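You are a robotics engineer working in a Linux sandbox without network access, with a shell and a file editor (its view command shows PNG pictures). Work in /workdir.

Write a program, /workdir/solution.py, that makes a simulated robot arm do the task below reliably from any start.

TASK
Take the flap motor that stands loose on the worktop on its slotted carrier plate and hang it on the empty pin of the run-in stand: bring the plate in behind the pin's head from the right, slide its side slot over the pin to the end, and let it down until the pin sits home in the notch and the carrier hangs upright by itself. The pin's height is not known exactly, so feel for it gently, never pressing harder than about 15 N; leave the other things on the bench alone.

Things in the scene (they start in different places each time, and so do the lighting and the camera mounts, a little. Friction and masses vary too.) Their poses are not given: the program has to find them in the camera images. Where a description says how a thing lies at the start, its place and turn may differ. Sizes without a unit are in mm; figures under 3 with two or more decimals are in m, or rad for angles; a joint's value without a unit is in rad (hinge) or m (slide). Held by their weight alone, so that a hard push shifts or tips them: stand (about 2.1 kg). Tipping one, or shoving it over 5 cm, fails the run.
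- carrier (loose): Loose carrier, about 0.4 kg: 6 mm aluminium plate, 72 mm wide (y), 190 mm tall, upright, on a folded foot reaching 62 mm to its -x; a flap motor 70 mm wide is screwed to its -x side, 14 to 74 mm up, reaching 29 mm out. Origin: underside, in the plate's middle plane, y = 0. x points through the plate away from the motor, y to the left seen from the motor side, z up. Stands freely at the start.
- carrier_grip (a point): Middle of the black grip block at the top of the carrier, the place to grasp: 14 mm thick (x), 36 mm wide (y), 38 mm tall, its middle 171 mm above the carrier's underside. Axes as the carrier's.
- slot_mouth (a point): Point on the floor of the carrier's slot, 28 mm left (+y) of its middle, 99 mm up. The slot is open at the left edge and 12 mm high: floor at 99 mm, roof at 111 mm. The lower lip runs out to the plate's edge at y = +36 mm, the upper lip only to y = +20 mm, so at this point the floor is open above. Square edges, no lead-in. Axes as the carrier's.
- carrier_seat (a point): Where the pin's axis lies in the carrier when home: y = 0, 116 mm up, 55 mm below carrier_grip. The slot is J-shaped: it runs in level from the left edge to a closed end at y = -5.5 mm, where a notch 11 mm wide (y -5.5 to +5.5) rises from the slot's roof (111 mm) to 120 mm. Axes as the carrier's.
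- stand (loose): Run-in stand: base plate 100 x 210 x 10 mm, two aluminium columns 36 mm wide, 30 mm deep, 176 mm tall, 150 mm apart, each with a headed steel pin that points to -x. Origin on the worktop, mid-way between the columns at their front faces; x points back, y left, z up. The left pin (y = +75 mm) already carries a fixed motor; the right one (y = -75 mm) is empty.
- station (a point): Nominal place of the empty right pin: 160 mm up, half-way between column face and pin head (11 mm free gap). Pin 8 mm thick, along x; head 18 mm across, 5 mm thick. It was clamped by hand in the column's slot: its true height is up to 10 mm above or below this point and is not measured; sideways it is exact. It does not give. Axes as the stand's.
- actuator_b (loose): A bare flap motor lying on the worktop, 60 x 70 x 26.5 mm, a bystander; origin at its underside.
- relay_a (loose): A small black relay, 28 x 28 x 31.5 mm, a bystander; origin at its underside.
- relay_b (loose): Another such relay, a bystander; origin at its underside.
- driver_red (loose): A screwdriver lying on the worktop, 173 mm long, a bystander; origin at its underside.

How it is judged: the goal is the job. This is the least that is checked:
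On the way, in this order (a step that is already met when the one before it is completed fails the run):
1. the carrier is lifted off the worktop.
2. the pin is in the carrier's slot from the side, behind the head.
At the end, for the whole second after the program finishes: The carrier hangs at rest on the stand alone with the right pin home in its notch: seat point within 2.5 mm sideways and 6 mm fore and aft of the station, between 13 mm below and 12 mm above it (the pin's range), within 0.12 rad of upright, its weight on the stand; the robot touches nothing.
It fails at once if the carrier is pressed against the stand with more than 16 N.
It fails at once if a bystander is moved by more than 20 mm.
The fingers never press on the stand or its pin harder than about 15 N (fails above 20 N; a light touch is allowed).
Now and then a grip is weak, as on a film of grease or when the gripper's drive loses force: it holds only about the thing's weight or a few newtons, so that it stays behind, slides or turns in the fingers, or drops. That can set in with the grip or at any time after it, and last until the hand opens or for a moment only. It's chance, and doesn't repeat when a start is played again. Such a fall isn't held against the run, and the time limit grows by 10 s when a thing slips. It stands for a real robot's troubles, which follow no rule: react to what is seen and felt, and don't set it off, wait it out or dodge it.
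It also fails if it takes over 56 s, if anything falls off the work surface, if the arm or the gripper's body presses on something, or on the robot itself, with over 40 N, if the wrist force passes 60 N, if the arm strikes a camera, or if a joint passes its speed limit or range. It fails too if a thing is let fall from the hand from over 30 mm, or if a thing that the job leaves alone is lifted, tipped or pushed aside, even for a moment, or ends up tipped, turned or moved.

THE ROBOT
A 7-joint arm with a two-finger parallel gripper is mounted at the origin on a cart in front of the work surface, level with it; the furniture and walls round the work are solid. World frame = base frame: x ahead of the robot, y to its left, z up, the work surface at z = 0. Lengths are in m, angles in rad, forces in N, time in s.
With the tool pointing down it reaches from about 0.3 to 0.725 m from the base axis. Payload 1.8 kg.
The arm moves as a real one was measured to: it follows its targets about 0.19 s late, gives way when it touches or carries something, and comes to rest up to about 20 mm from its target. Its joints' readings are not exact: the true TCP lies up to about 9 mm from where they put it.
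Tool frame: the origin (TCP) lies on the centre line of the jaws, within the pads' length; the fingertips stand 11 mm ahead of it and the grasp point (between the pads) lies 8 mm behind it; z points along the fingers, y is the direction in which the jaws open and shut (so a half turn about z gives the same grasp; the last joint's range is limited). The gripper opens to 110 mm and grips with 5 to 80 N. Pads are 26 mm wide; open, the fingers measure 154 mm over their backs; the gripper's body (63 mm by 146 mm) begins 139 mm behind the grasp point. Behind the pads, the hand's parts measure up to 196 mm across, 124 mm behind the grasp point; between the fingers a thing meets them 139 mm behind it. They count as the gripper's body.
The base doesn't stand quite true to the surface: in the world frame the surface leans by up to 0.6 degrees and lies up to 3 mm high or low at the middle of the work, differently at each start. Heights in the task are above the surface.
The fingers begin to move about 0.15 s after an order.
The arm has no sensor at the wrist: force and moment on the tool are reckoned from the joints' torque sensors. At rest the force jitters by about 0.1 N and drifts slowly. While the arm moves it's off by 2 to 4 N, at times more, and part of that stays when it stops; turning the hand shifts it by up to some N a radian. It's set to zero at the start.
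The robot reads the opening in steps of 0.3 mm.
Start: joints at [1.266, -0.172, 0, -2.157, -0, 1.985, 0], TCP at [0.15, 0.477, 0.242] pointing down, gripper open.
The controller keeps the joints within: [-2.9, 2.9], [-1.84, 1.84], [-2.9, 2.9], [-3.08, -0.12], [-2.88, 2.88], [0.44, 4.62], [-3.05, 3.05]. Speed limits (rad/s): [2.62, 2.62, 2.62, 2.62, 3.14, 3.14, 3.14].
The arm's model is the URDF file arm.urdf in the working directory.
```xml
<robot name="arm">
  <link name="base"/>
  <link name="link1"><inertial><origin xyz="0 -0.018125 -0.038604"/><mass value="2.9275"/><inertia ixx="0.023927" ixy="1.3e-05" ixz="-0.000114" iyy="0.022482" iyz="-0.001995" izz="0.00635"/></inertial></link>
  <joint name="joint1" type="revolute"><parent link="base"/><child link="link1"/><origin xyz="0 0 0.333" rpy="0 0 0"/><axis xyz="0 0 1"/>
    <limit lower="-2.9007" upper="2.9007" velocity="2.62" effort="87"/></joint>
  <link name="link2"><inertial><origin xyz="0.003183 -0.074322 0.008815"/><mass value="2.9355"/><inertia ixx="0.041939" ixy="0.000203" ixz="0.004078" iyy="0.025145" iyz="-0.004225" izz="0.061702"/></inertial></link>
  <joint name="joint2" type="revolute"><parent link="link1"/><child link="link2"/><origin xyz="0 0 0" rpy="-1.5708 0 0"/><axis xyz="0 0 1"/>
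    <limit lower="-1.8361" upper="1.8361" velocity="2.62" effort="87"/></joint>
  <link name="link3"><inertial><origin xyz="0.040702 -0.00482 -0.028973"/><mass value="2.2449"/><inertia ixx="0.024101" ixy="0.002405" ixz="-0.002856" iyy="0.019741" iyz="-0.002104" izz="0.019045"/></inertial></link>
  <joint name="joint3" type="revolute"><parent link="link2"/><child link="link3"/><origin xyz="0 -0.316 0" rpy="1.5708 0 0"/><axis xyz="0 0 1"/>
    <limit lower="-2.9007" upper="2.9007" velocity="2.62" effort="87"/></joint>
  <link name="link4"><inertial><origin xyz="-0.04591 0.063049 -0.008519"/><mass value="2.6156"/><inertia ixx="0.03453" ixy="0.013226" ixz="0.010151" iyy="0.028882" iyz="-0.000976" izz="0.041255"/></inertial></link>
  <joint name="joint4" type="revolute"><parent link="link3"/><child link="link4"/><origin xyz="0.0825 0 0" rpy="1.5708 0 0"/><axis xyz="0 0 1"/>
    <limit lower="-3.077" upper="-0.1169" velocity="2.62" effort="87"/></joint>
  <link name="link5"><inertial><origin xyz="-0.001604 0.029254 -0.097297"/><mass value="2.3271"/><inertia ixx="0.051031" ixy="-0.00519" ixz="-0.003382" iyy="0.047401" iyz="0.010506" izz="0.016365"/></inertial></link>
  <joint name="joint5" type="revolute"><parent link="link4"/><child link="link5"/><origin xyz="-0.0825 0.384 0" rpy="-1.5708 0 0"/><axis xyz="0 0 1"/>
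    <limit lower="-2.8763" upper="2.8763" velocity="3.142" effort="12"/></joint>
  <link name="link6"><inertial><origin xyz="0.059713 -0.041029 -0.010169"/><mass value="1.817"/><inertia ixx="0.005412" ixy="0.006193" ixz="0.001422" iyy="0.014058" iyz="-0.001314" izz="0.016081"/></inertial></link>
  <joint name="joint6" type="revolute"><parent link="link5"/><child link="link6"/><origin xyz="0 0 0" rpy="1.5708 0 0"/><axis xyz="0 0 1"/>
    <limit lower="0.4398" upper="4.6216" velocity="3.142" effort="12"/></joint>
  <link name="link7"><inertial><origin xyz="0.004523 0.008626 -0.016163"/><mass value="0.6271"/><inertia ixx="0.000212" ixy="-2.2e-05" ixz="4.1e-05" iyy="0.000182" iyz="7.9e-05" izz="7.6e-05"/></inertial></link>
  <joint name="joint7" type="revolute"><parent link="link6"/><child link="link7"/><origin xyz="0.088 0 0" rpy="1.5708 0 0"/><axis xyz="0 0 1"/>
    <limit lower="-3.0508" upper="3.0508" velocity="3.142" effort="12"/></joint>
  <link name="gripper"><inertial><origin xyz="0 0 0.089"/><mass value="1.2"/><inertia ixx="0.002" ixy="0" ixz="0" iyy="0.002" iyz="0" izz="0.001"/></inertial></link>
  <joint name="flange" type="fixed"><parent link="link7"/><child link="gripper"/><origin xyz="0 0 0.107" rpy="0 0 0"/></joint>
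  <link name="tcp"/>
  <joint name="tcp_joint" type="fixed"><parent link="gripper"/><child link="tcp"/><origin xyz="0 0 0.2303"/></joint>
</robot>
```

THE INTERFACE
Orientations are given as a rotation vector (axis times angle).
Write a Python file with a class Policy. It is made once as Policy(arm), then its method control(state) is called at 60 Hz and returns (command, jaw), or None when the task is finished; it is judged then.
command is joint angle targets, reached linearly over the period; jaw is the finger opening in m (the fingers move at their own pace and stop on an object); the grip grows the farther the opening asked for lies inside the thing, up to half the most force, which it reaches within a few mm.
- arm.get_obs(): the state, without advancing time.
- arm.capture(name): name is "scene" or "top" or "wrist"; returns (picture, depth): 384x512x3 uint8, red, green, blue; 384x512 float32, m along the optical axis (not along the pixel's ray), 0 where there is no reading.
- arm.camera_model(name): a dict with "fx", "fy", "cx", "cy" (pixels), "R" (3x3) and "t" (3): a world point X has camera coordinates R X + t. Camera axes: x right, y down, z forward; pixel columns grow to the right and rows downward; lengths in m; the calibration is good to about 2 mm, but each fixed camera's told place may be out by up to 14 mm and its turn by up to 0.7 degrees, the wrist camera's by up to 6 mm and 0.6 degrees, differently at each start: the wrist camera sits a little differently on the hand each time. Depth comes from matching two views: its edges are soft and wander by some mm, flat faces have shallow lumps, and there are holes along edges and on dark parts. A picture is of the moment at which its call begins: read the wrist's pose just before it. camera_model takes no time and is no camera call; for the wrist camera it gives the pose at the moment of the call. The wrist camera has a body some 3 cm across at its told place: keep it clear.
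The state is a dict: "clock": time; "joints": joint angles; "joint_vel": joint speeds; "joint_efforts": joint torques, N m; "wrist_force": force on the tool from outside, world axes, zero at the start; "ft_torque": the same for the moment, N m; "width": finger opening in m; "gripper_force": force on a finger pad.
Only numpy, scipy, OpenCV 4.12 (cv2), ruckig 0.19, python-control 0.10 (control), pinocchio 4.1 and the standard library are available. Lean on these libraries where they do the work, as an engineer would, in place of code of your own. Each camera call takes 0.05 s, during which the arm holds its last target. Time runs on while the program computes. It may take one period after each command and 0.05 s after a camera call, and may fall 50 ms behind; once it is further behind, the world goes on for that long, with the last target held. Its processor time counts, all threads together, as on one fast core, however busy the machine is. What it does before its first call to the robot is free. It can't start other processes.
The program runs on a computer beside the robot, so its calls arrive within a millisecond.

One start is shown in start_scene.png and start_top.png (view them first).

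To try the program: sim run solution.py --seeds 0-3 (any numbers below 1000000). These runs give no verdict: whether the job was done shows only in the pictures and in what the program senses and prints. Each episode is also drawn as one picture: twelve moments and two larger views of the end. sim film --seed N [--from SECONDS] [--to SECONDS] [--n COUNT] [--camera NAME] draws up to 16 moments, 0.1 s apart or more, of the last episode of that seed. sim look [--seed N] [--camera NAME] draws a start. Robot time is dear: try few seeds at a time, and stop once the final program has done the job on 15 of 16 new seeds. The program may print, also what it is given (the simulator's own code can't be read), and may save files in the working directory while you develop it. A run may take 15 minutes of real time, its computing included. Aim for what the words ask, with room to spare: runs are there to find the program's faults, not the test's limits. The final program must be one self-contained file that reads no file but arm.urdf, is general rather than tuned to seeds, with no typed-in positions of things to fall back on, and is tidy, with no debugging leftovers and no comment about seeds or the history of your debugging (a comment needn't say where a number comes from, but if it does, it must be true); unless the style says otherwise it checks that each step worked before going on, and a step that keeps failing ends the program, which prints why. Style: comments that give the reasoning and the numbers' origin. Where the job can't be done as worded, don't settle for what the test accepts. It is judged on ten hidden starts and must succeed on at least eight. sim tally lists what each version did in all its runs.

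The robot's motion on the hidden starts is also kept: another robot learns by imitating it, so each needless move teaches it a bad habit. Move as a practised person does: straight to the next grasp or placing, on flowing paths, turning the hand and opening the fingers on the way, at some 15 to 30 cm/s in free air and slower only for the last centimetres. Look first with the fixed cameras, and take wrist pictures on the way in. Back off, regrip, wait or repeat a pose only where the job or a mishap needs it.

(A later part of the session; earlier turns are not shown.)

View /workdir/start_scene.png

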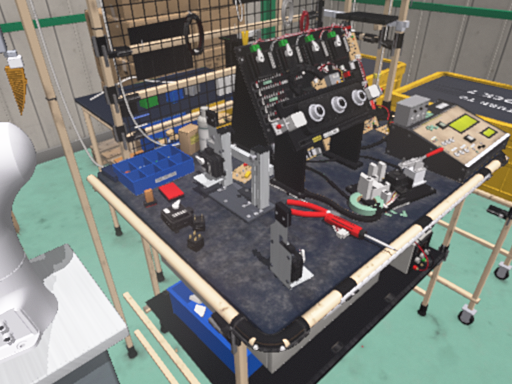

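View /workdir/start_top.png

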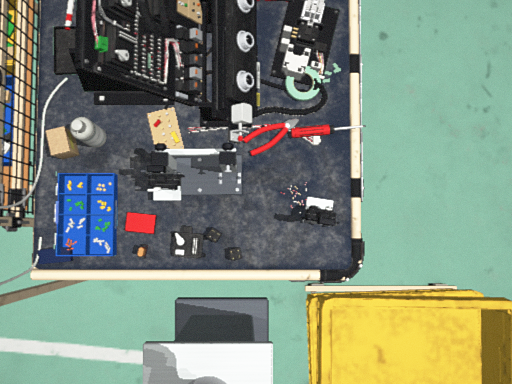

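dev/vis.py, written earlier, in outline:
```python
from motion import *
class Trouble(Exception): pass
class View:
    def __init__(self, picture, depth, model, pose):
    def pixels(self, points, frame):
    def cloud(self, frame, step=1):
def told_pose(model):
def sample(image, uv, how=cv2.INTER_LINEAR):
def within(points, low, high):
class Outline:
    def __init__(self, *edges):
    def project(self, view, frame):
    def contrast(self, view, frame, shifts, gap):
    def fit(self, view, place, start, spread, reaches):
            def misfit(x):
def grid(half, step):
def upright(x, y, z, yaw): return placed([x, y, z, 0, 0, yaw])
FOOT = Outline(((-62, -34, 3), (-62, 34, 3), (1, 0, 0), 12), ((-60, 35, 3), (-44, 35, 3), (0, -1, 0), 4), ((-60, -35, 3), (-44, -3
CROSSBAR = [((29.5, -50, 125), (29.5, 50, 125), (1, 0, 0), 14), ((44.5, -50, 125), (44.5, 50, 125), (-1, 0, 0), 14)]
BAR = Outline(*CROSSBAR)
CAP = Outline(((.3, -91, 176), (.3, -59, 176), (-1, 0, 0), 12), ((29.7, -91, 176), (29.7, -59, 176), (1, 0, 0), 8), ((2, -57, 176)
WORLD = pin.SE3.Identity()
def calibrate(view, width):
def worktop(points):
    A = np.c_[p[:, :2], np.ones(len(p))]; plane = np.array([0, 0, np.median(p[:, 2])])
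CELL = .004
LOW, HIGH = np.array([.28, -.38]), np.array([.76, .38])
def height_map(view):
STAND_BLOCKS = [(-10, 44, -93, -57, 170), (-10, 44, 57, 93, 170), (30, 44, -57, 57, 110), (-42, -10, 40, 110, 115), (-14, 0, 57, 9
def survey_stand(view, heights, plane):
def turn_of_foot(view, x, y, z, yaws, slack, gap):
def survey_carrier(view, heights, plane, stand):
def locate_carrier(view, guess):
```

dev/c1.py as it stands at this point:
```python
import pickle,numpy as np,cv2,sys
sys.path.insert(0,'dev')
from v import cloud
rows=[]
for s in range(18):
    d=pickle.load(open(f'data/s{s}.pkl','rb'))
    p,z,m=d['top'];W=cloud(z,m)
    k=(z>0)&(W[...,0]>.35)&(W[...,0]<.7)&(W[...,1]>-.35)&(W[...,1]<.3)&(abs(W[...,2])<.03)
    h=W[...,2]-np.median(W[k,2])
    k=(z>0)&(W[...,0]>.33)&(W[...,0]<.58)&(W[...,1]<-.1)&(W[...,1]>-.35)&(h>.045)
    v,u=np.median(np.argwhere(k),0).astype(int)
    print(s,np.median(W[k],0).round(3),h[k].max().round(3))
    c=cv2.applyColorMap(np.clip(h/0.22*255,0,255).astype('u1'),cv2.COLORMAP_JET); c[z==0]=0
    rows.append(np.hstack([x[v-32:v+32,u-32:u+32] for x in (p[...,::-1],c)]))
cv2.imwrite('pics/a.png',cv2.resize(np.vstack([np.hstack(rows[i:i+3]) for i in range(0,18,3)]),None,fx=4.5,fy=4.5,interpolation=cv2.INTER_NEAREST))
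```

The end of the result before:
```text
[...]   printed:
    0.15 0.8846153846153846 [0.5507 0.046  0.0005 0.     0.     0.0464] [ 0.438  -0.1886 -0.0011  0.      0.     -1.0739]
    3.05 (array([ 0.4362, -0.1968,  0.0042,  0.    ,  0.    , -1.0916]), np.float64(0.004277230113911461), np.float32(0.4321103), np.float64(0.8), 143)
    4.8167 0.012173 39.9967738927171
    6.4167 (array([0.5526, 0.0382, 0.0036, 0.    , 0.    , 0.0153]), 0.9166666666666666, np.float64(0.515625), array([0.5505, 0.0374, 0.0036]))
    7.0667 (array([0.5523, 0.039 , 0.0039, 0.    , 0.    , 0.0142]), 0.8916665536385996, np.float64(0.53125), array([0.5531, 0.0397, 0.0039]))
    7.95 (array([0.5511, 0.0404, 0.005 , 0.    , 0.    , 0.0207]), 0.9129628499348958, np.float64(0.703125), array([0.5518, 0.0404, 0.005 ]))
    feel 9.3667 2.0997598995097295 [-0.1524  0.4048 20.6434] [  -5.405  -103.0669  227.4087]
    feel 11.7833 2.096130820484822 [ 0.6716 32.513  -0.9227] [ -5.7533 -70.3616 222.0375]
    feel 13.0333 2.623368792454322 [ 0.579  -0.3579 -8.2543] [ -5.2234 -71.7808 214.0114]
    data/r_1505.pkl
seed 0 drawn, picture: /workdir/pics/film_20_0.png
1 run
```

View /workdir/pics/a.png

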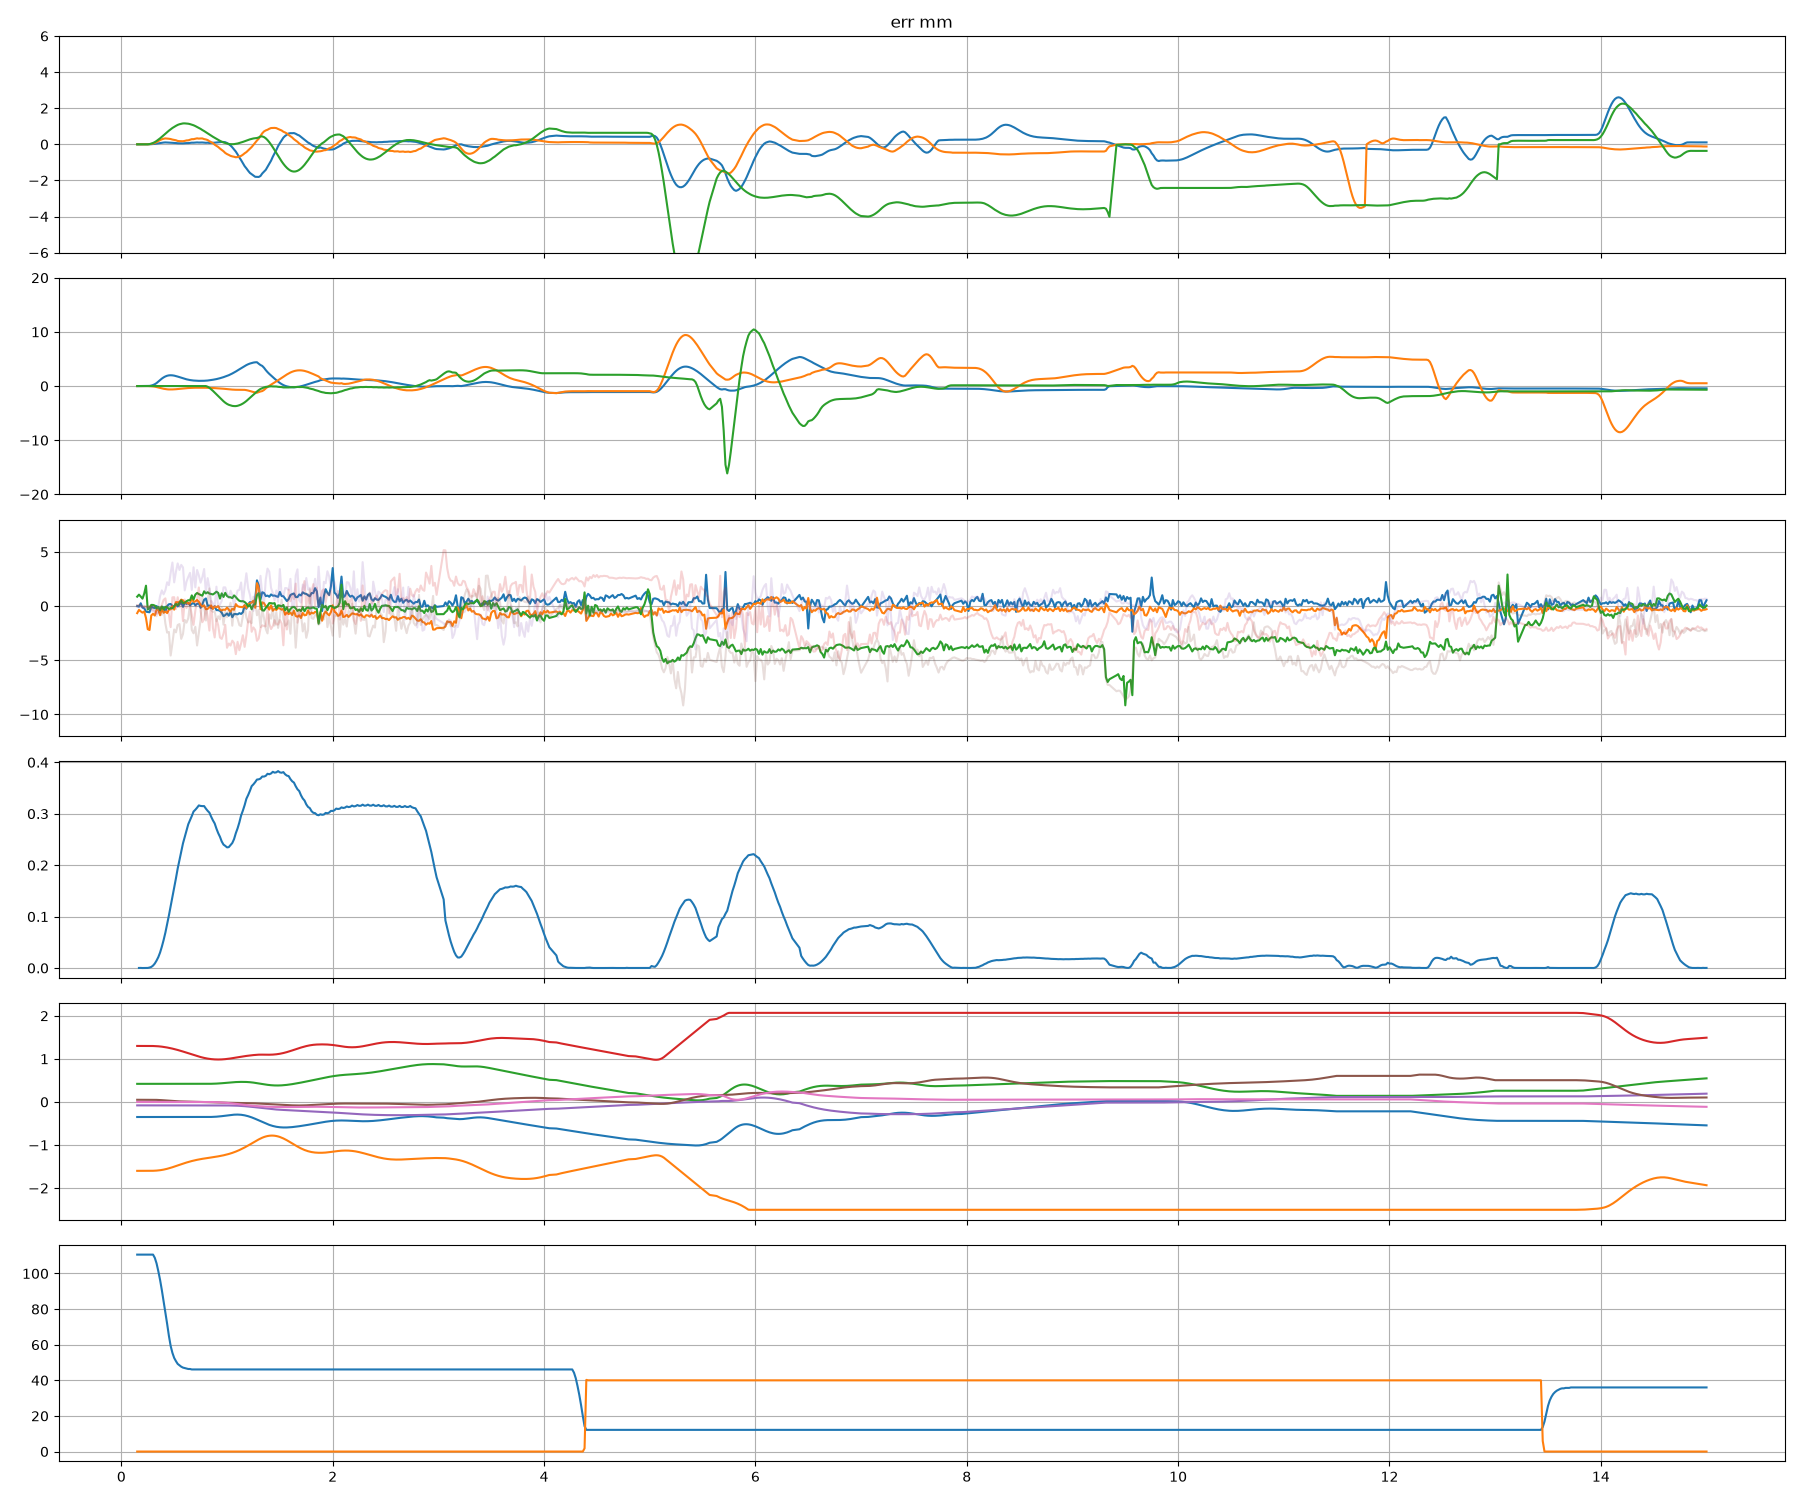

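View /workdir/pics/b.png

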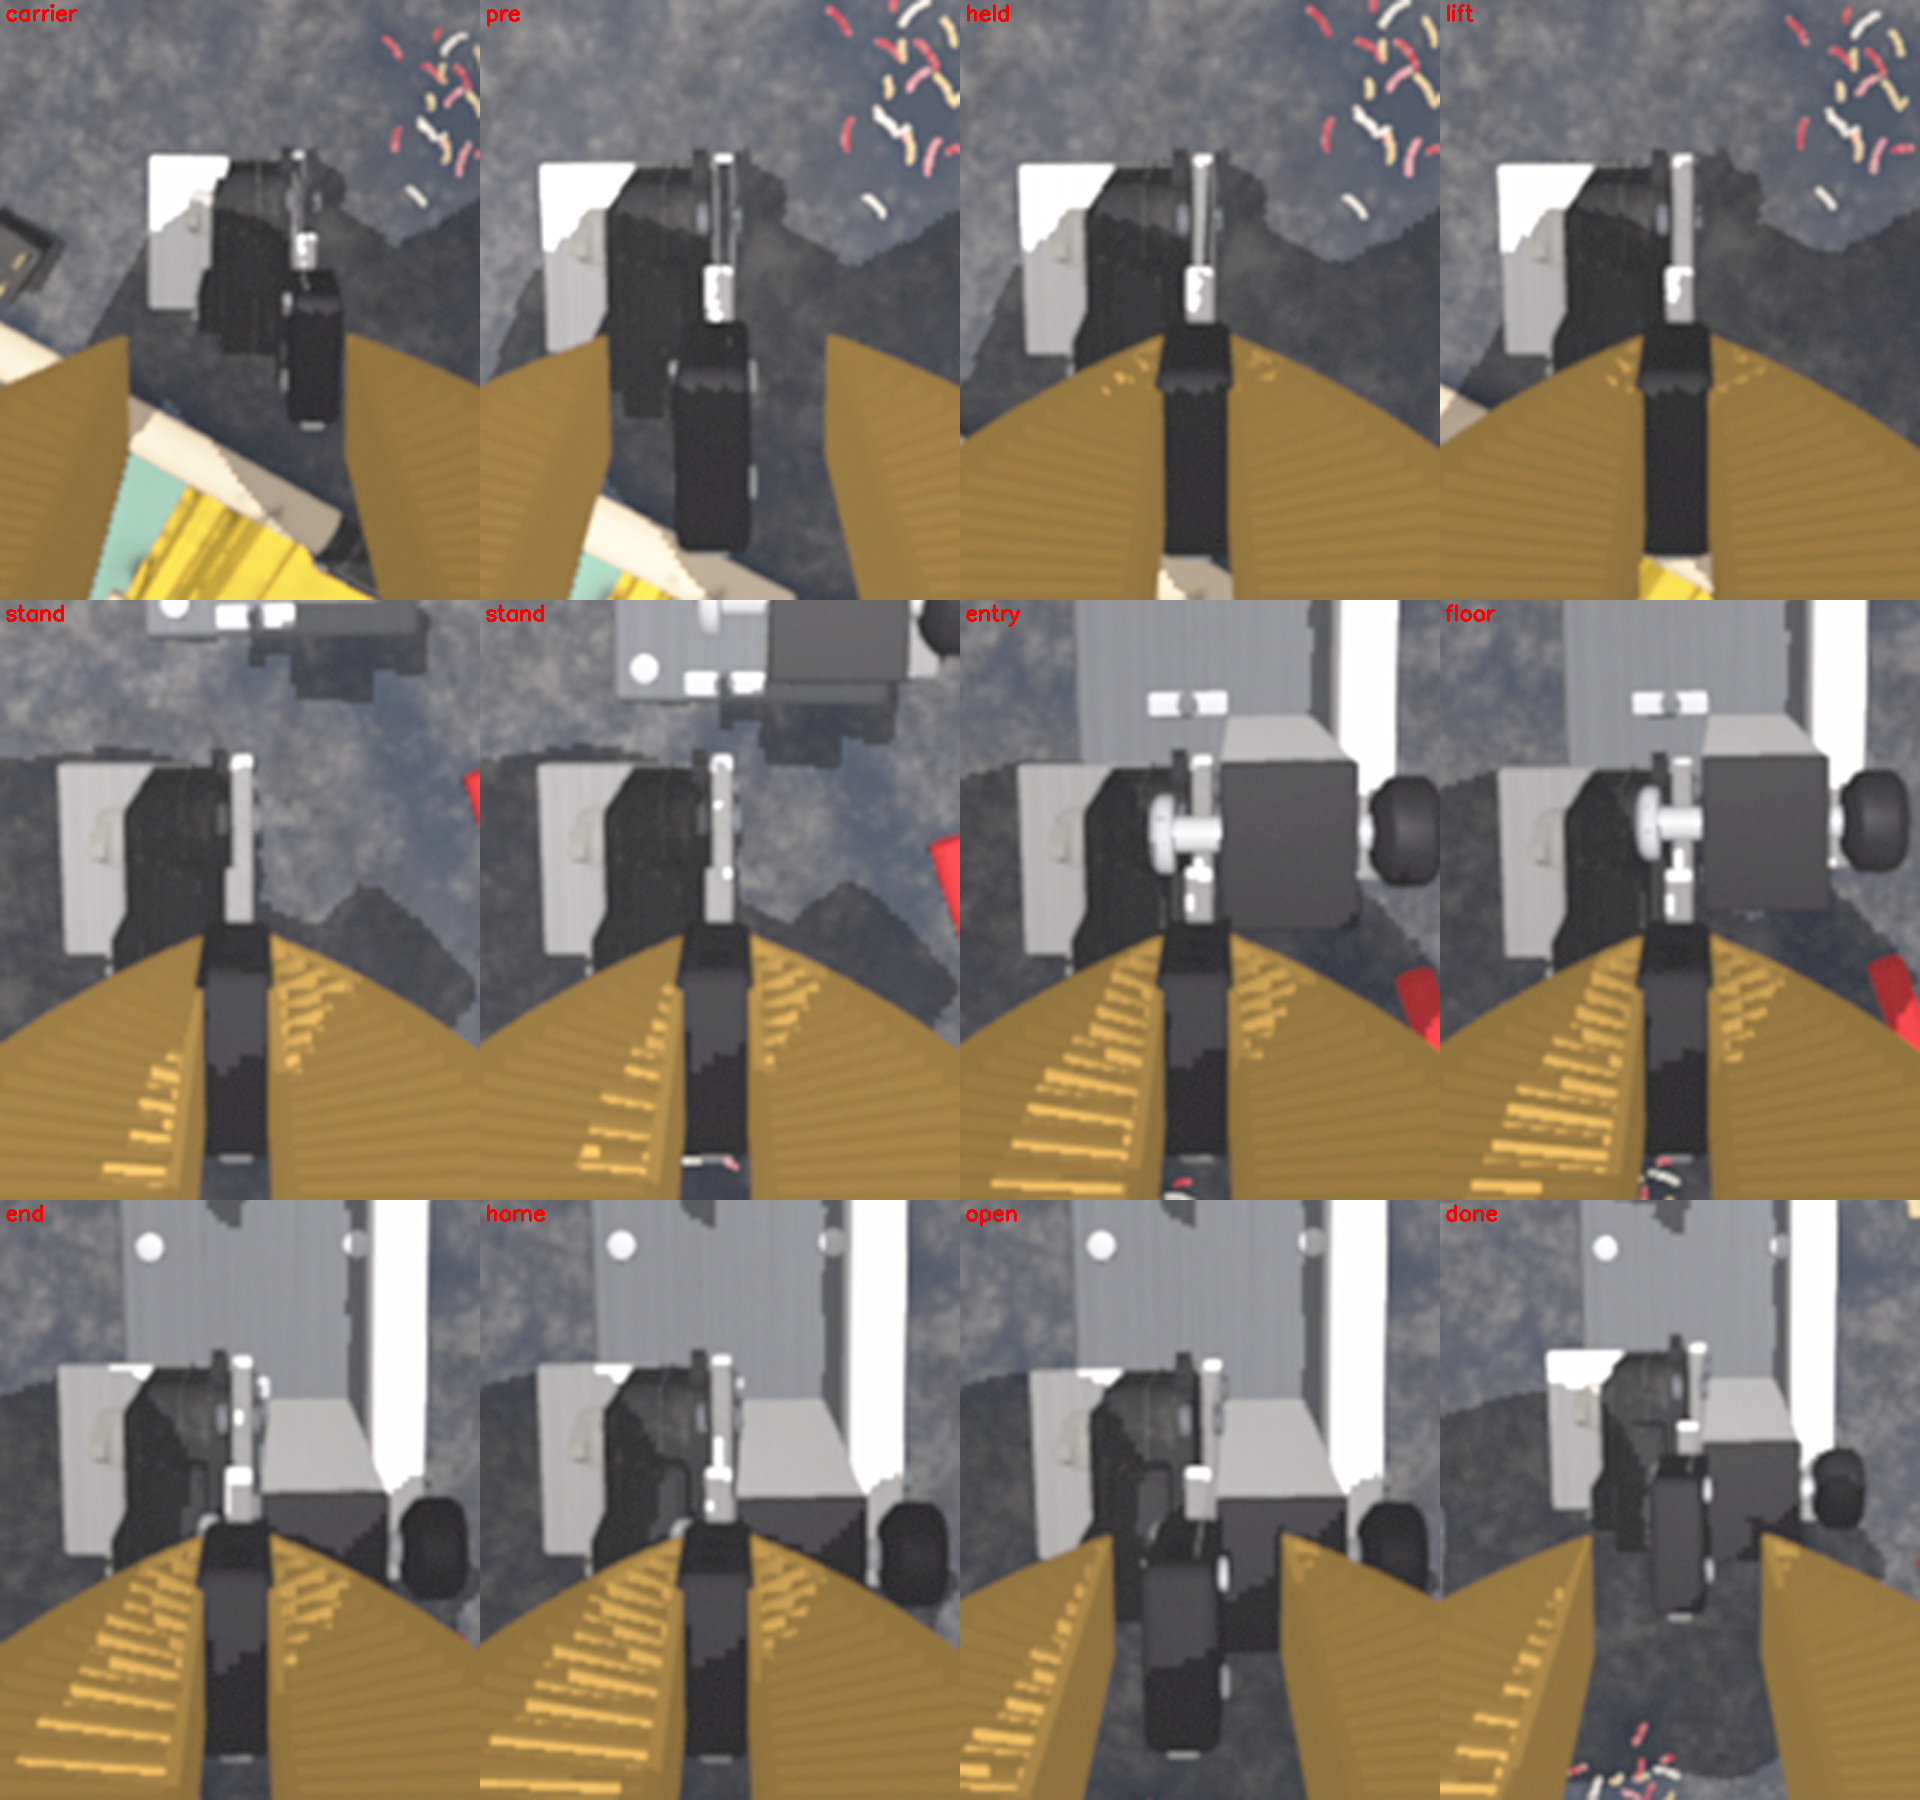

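```bash
cd /workdir; cp data/r_1505.pkl data/run0.pkl; cat > dev/ih.py <<'E'
import sys,pickle;sys.path.insert(0,'dev')
from vis import *
import matplotlib;matplotlib.use('Agg');import matplotlib.pyplot as plt
log,pics=pickle.load(open('data/run0.pkl','rb'));kin=Kinematics()
P={x[0]:x for x in pics};fig,ax=plt.subplots(3,4,figsize=(20,18))
C=kin.hand(P['held'][4]['joints'])*placed([0,0,-.171,0,0,0])
for i,tag in enumerate(('carrier','lift','entry')):
    _,p,z,m,st,cam=P[tag];H=kin.hand(st['joints']);v=View(p,z,m,H*cam);F=C if i==0 else H*placed([0,0,-.171,0,0,0])
    W=v.cloud(F)*1e3;k=within(W,[-75,-55,-10],[25,55,205]);Q=W[k];col=(p[k]/255)**.6
    ax[i,0].imshow(W[100:300,170:330,2],vmin=-40,vmax=220,cmap='turbo')
    for j,(a,b) in enumerate(((0,2),(1,2),(0,1))):ax[i,j+1].scatter(Q[:,a],Q[:,b],s=4,c=col if j<2 else Q[:,2]);ax[i,j+1].set_aspect(1);ax[i,j+1].minorticks_on();ax[i,j+1].grid()
plt.tight_layout();plt.savefig('pics/a.png')
E
python3 dev/ih.py
```

View /workdir/pics/a.png

View /workdir/pics/film_20_0.png

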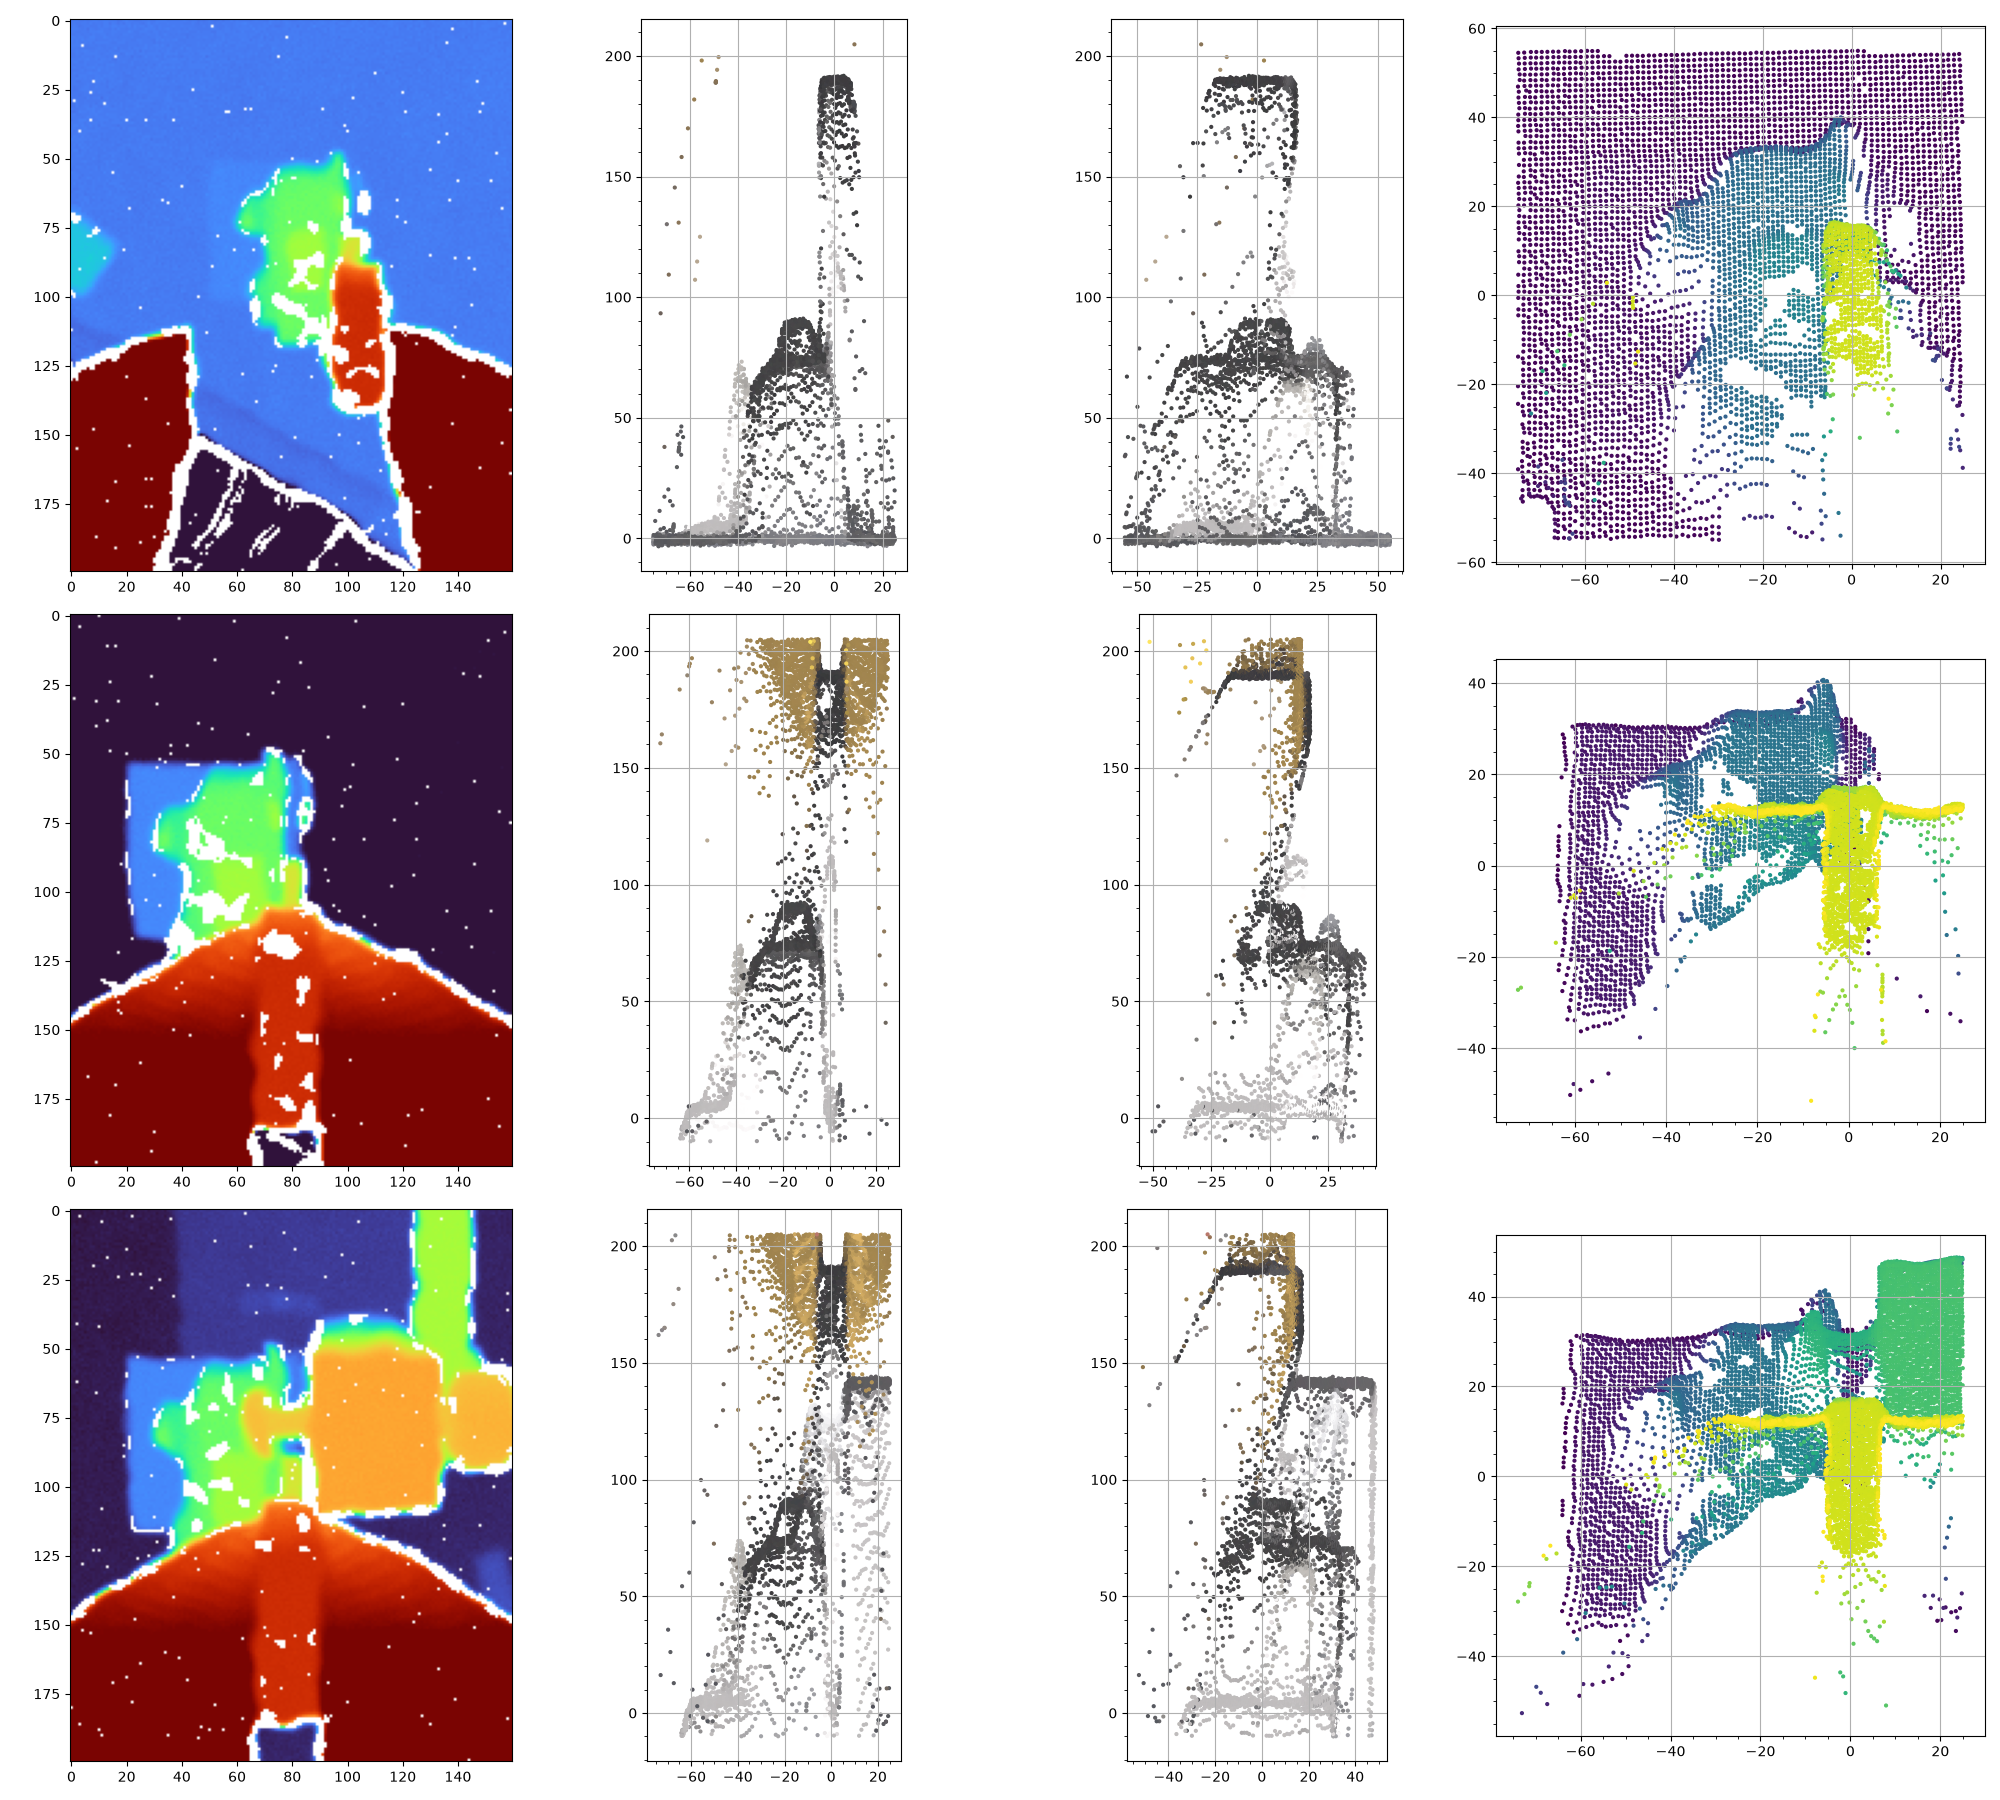

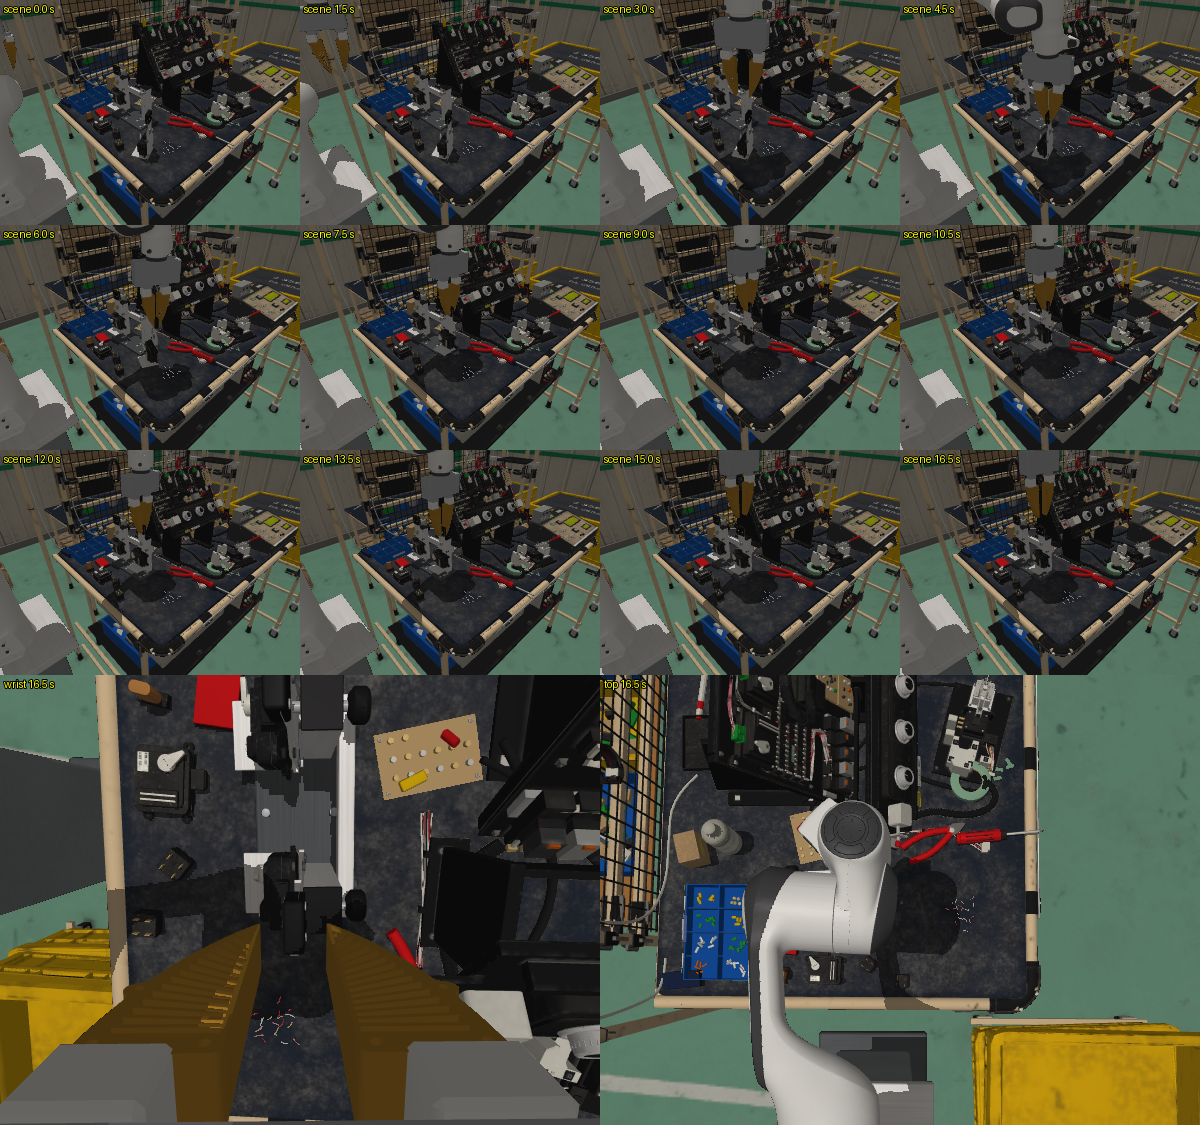

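```bash
cd /workdir; cat > dev/dr.py <<'E'
import sys,pickle;sys.path.insert(0,'dev')
from vis import *
import vis
np.set_printoptions(precision=1,suppress=True,linewidth=250)
log,pics=pickle.load(open('data/run0.pkl','rb'));kin=Kinematics()
S=np.array([0.5511, 0.0404, 0.005 , 0,0, 0.0207])
for gam in (1,2.2):
  for tag,p,z,m,st,cam in pics[6:-1]:
    H=kin.hand(st['joints']);v=View(p,z,m,H*cam)
    if gam>1:v.grey=cv2.GaussianBlur((cv2.cvtColor(p,cv2.COLOR_RGB2GRAY).astype('f4')/255)**gam*600,(0,0),.7)
    r=locate_stand(v,S);W=v.cloud(placed(S));k=within(W,[-.05,-.06,0],[-.03,.0,.02])
    print(tag,r[0][[0,1,2,5]]*1e3,r[3]*1e3,r[1].__round__(2),r[2].round(2),'base',(np.median(W[k,2])*1e3).round(1),'hand',H.translation*1e3,kin.jacobian(st['joints'],kin.hand_id)[:3]@st['joint_vel']*1e3)
    if tag in('stand','entry'):print('    ',CAP.dbg[1])
E
python3 dev/dr.py 2>&1 | grep -v -i warn
```

```text
stand [552.7  38.2   3.6  14.4] [552.7  37.9   3.6] 0.91 0.53 base 7.6 hand [ 540.5 -143.8  218.9] [42.6 19.1 -0.9]
     [-0.6 -0.3  0.4  0.2 -1.  -0.8 -0.5 -0.2 -0.2 -0.1 -0.2 -0.4 -1.1 -0.9 -0.5 -0.6 -0.4 -0.1  0.1  0.  -1.  -1.2 -1.2 -1.3 -1.  -0.6 -0.4 -0.4 -0.4 -0.4 -0.4 -0.4 -0.4 -0.4 -1.4 -0.4 -0.2 -0.2 -0.  -0.2]
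stand [552.3  38.9   4.   14.8] [551.6  39.9   4. ] 0.87 0.48 base 8.1 hand [ 545.8 -118.9  215.2] [ 6.4 83.9 -9.1]
     [-0.4 -0.1 -0.1 -0.1 -0.6 -0.1 -0.1 -0.2 -0.7 -1.1 -0.1  0.  -1.  -0.9 -0.4 -0.8 -0.6 -0.2  0.1  0.1 -1.  -1.1 -1.1 -1.1 -1.1 -1.1 -0.3 -1.1 -1.2 -1.2 -1.2 -1.2 -1.2 -1.1 -0.6 -0.5 -0.8 -0.5 -0.2 -0.5 -0.3  0.  -0.3 -0.2 -0.4 -0.8]
entry [551.1  40.4   5.   20.9] [551.6  40.9   5. ] 0.91 0.7 base 9.2 hand [548.5 -64.6 210.6] [ 0.4 -1.8  1.4]
     [-1.1 -0.   0.1  0.1 -0.8 -0.7 -0.  -0.3 -0.2 -0.2  0.1  0.3  0.3  0.3  0.2 -0.  -0.2 -0.1 -0.1 -0.3 -0.5 -0.7 -0.8 -0.9 -0.9 -0.8 -0.6 -0.6 -0.6 -0.5 -0.3 -0.4 -0.6 -0.4 -0.4 -0.2 -0.  -0.2 -0.5 -0.6 -0.6 -0.4 -0.4 -0.7 -0.8 -0.7]
floor [551.2  39.8   5.   19.5] [551.6  39.9   5. ] 0.9 0.78 base 9.1 hand [548.4 -64.2 231.3] [-2.2  2.3 -1.6]
end [550.3  45.    6.7  20.1] [551.5  44.9   6.7] 0.4 0.56 base 9.6 hand [547.5 -32.5 226.1] [-1.6 -0.9  0.3]
home [548.5  44.6  21.7  21.6] [550.5  44.9  21.7] 0.37 0.36 base 9.6 hand [548.4 -32.9 218.1] [-1.  -0.3 -3.6]
open [550.4  40.8   6.2  17.9] [550.6  41.9   6.2] 0.51 0.73 base 9.4 hand [548.4 -32.9 218.1] [-1.1  0.5 -0.5]
done [550.6  38.7   5.4  17.9] [551.6  40.9   5.4] 0.8 0.8 base 9.3 hand [548.  -32.9 297.5] [0.6 3.5 2.1]
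stand [552.7  38.1   3.6  12.8] [552.7  37.9   3.6] 0.91 0.47 base 7.6 hand [ 540.5 -143.8  218.9] [42.6 19.1 -0.9]
     [-0.8 -0.2  0.2 -0.  -1.2 -1.1 -1.  -0.2 -0.3 -0.2 -0.2 -0.4 -1.5 -1.1 -0.9 -0.9 -0.5 -0.4 -0.1 -0.1 -1.3 -1.4 -1.4 -1.5 -1.3 -0.9 -0.6 -0.6 -0.5 -0.5 -0.4 -0.4 -0.4 -0.4 -1.4 -0.5 -0.7 -0.5 -0.1 -0.3]
stand [552.3  39.3   4.   12.8] [551.6  39.9   4. ] 0.87 0.53 base 8.1 hand [ 545.8 -118.9  215.2] [ 6.4 83.9 -9.1]
     [-0.5 -0.2 -0.1 -0.1 -0.9 -0.1 -0.2 -0.2 -1.3 -1.4 -0.4 -0.  -1.7 -1.4 -0.6 -1.1 -1.  -0.4 -0.1 -0.1 -0.6 -0.6 -0.7 -0.6 -0.6 -0.6  0.2 -1.8 -2.1 -1.8 -1.7 -1.6 -0.7 -0.7 -0.9 -0.5 -0.4 -0.5 -0.4 -0.1 -0.4 -0.8 -0.5 -1. ]
entry [551.1  40.6   5.   20.8] [551.6  40.9   5. ] 0.91 0.64 base 9.2 hand [548.5 -64.6 210.6] [ 0.4 -1.8  1.4]
     [-1.3 -0.3 -0.2 -0.2 -0.2 -0.3 -0.3 -0.4  0.1  0.2  0.1  0.2  0.1 -0.  -0.   0.   0.  -0.7 -1.  -1.  -0.9 -0.9 -0.9 -0.9 -0.6 -0.7 -0.9 -1.  -0.7 -0.7 -0.8 -0.5 -0.7 -0.6 -0.2 -0.4 -0.7 -0.9 -0.9 -0.6 -0.6 -0.8 -1.1 -1.1]
floor [551.2  40.1   5.   19.6] [551.6  39.9   5. ] 0.9 0.77 base 9.1 hand [548.4 -64.2 231.3] [-2.2  2.3 -1.6]
end [550.3  45.3   6.7  22.2] [551.5  44.9   6.7] 0.4 0.55 base 9.6 hand [547.5 -32.5 226.1] [-1.6 -0.9  0.3]
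home [548.6  44.8  21.7  24.6] [550.5  44.9  21.7] 0.37 0.25 base 9.6 hand [548.4 -32.9 218.1] [-1.  -0.3 -3.6]
open [550.4  41.2   6.2  22.5] [550.6  41.9   6.2] 0.51 0.62 base 9.4 hand [548.4 -32.9 218.1] [-1.1  0.5 -0.5]
done [550.6  39.    5.4  22.6] [551.6  40.9   5.4] 0.8 0.67 base 9.3 hand [548.  -32.9 297.5] [0.6 3.5 2.1]
```

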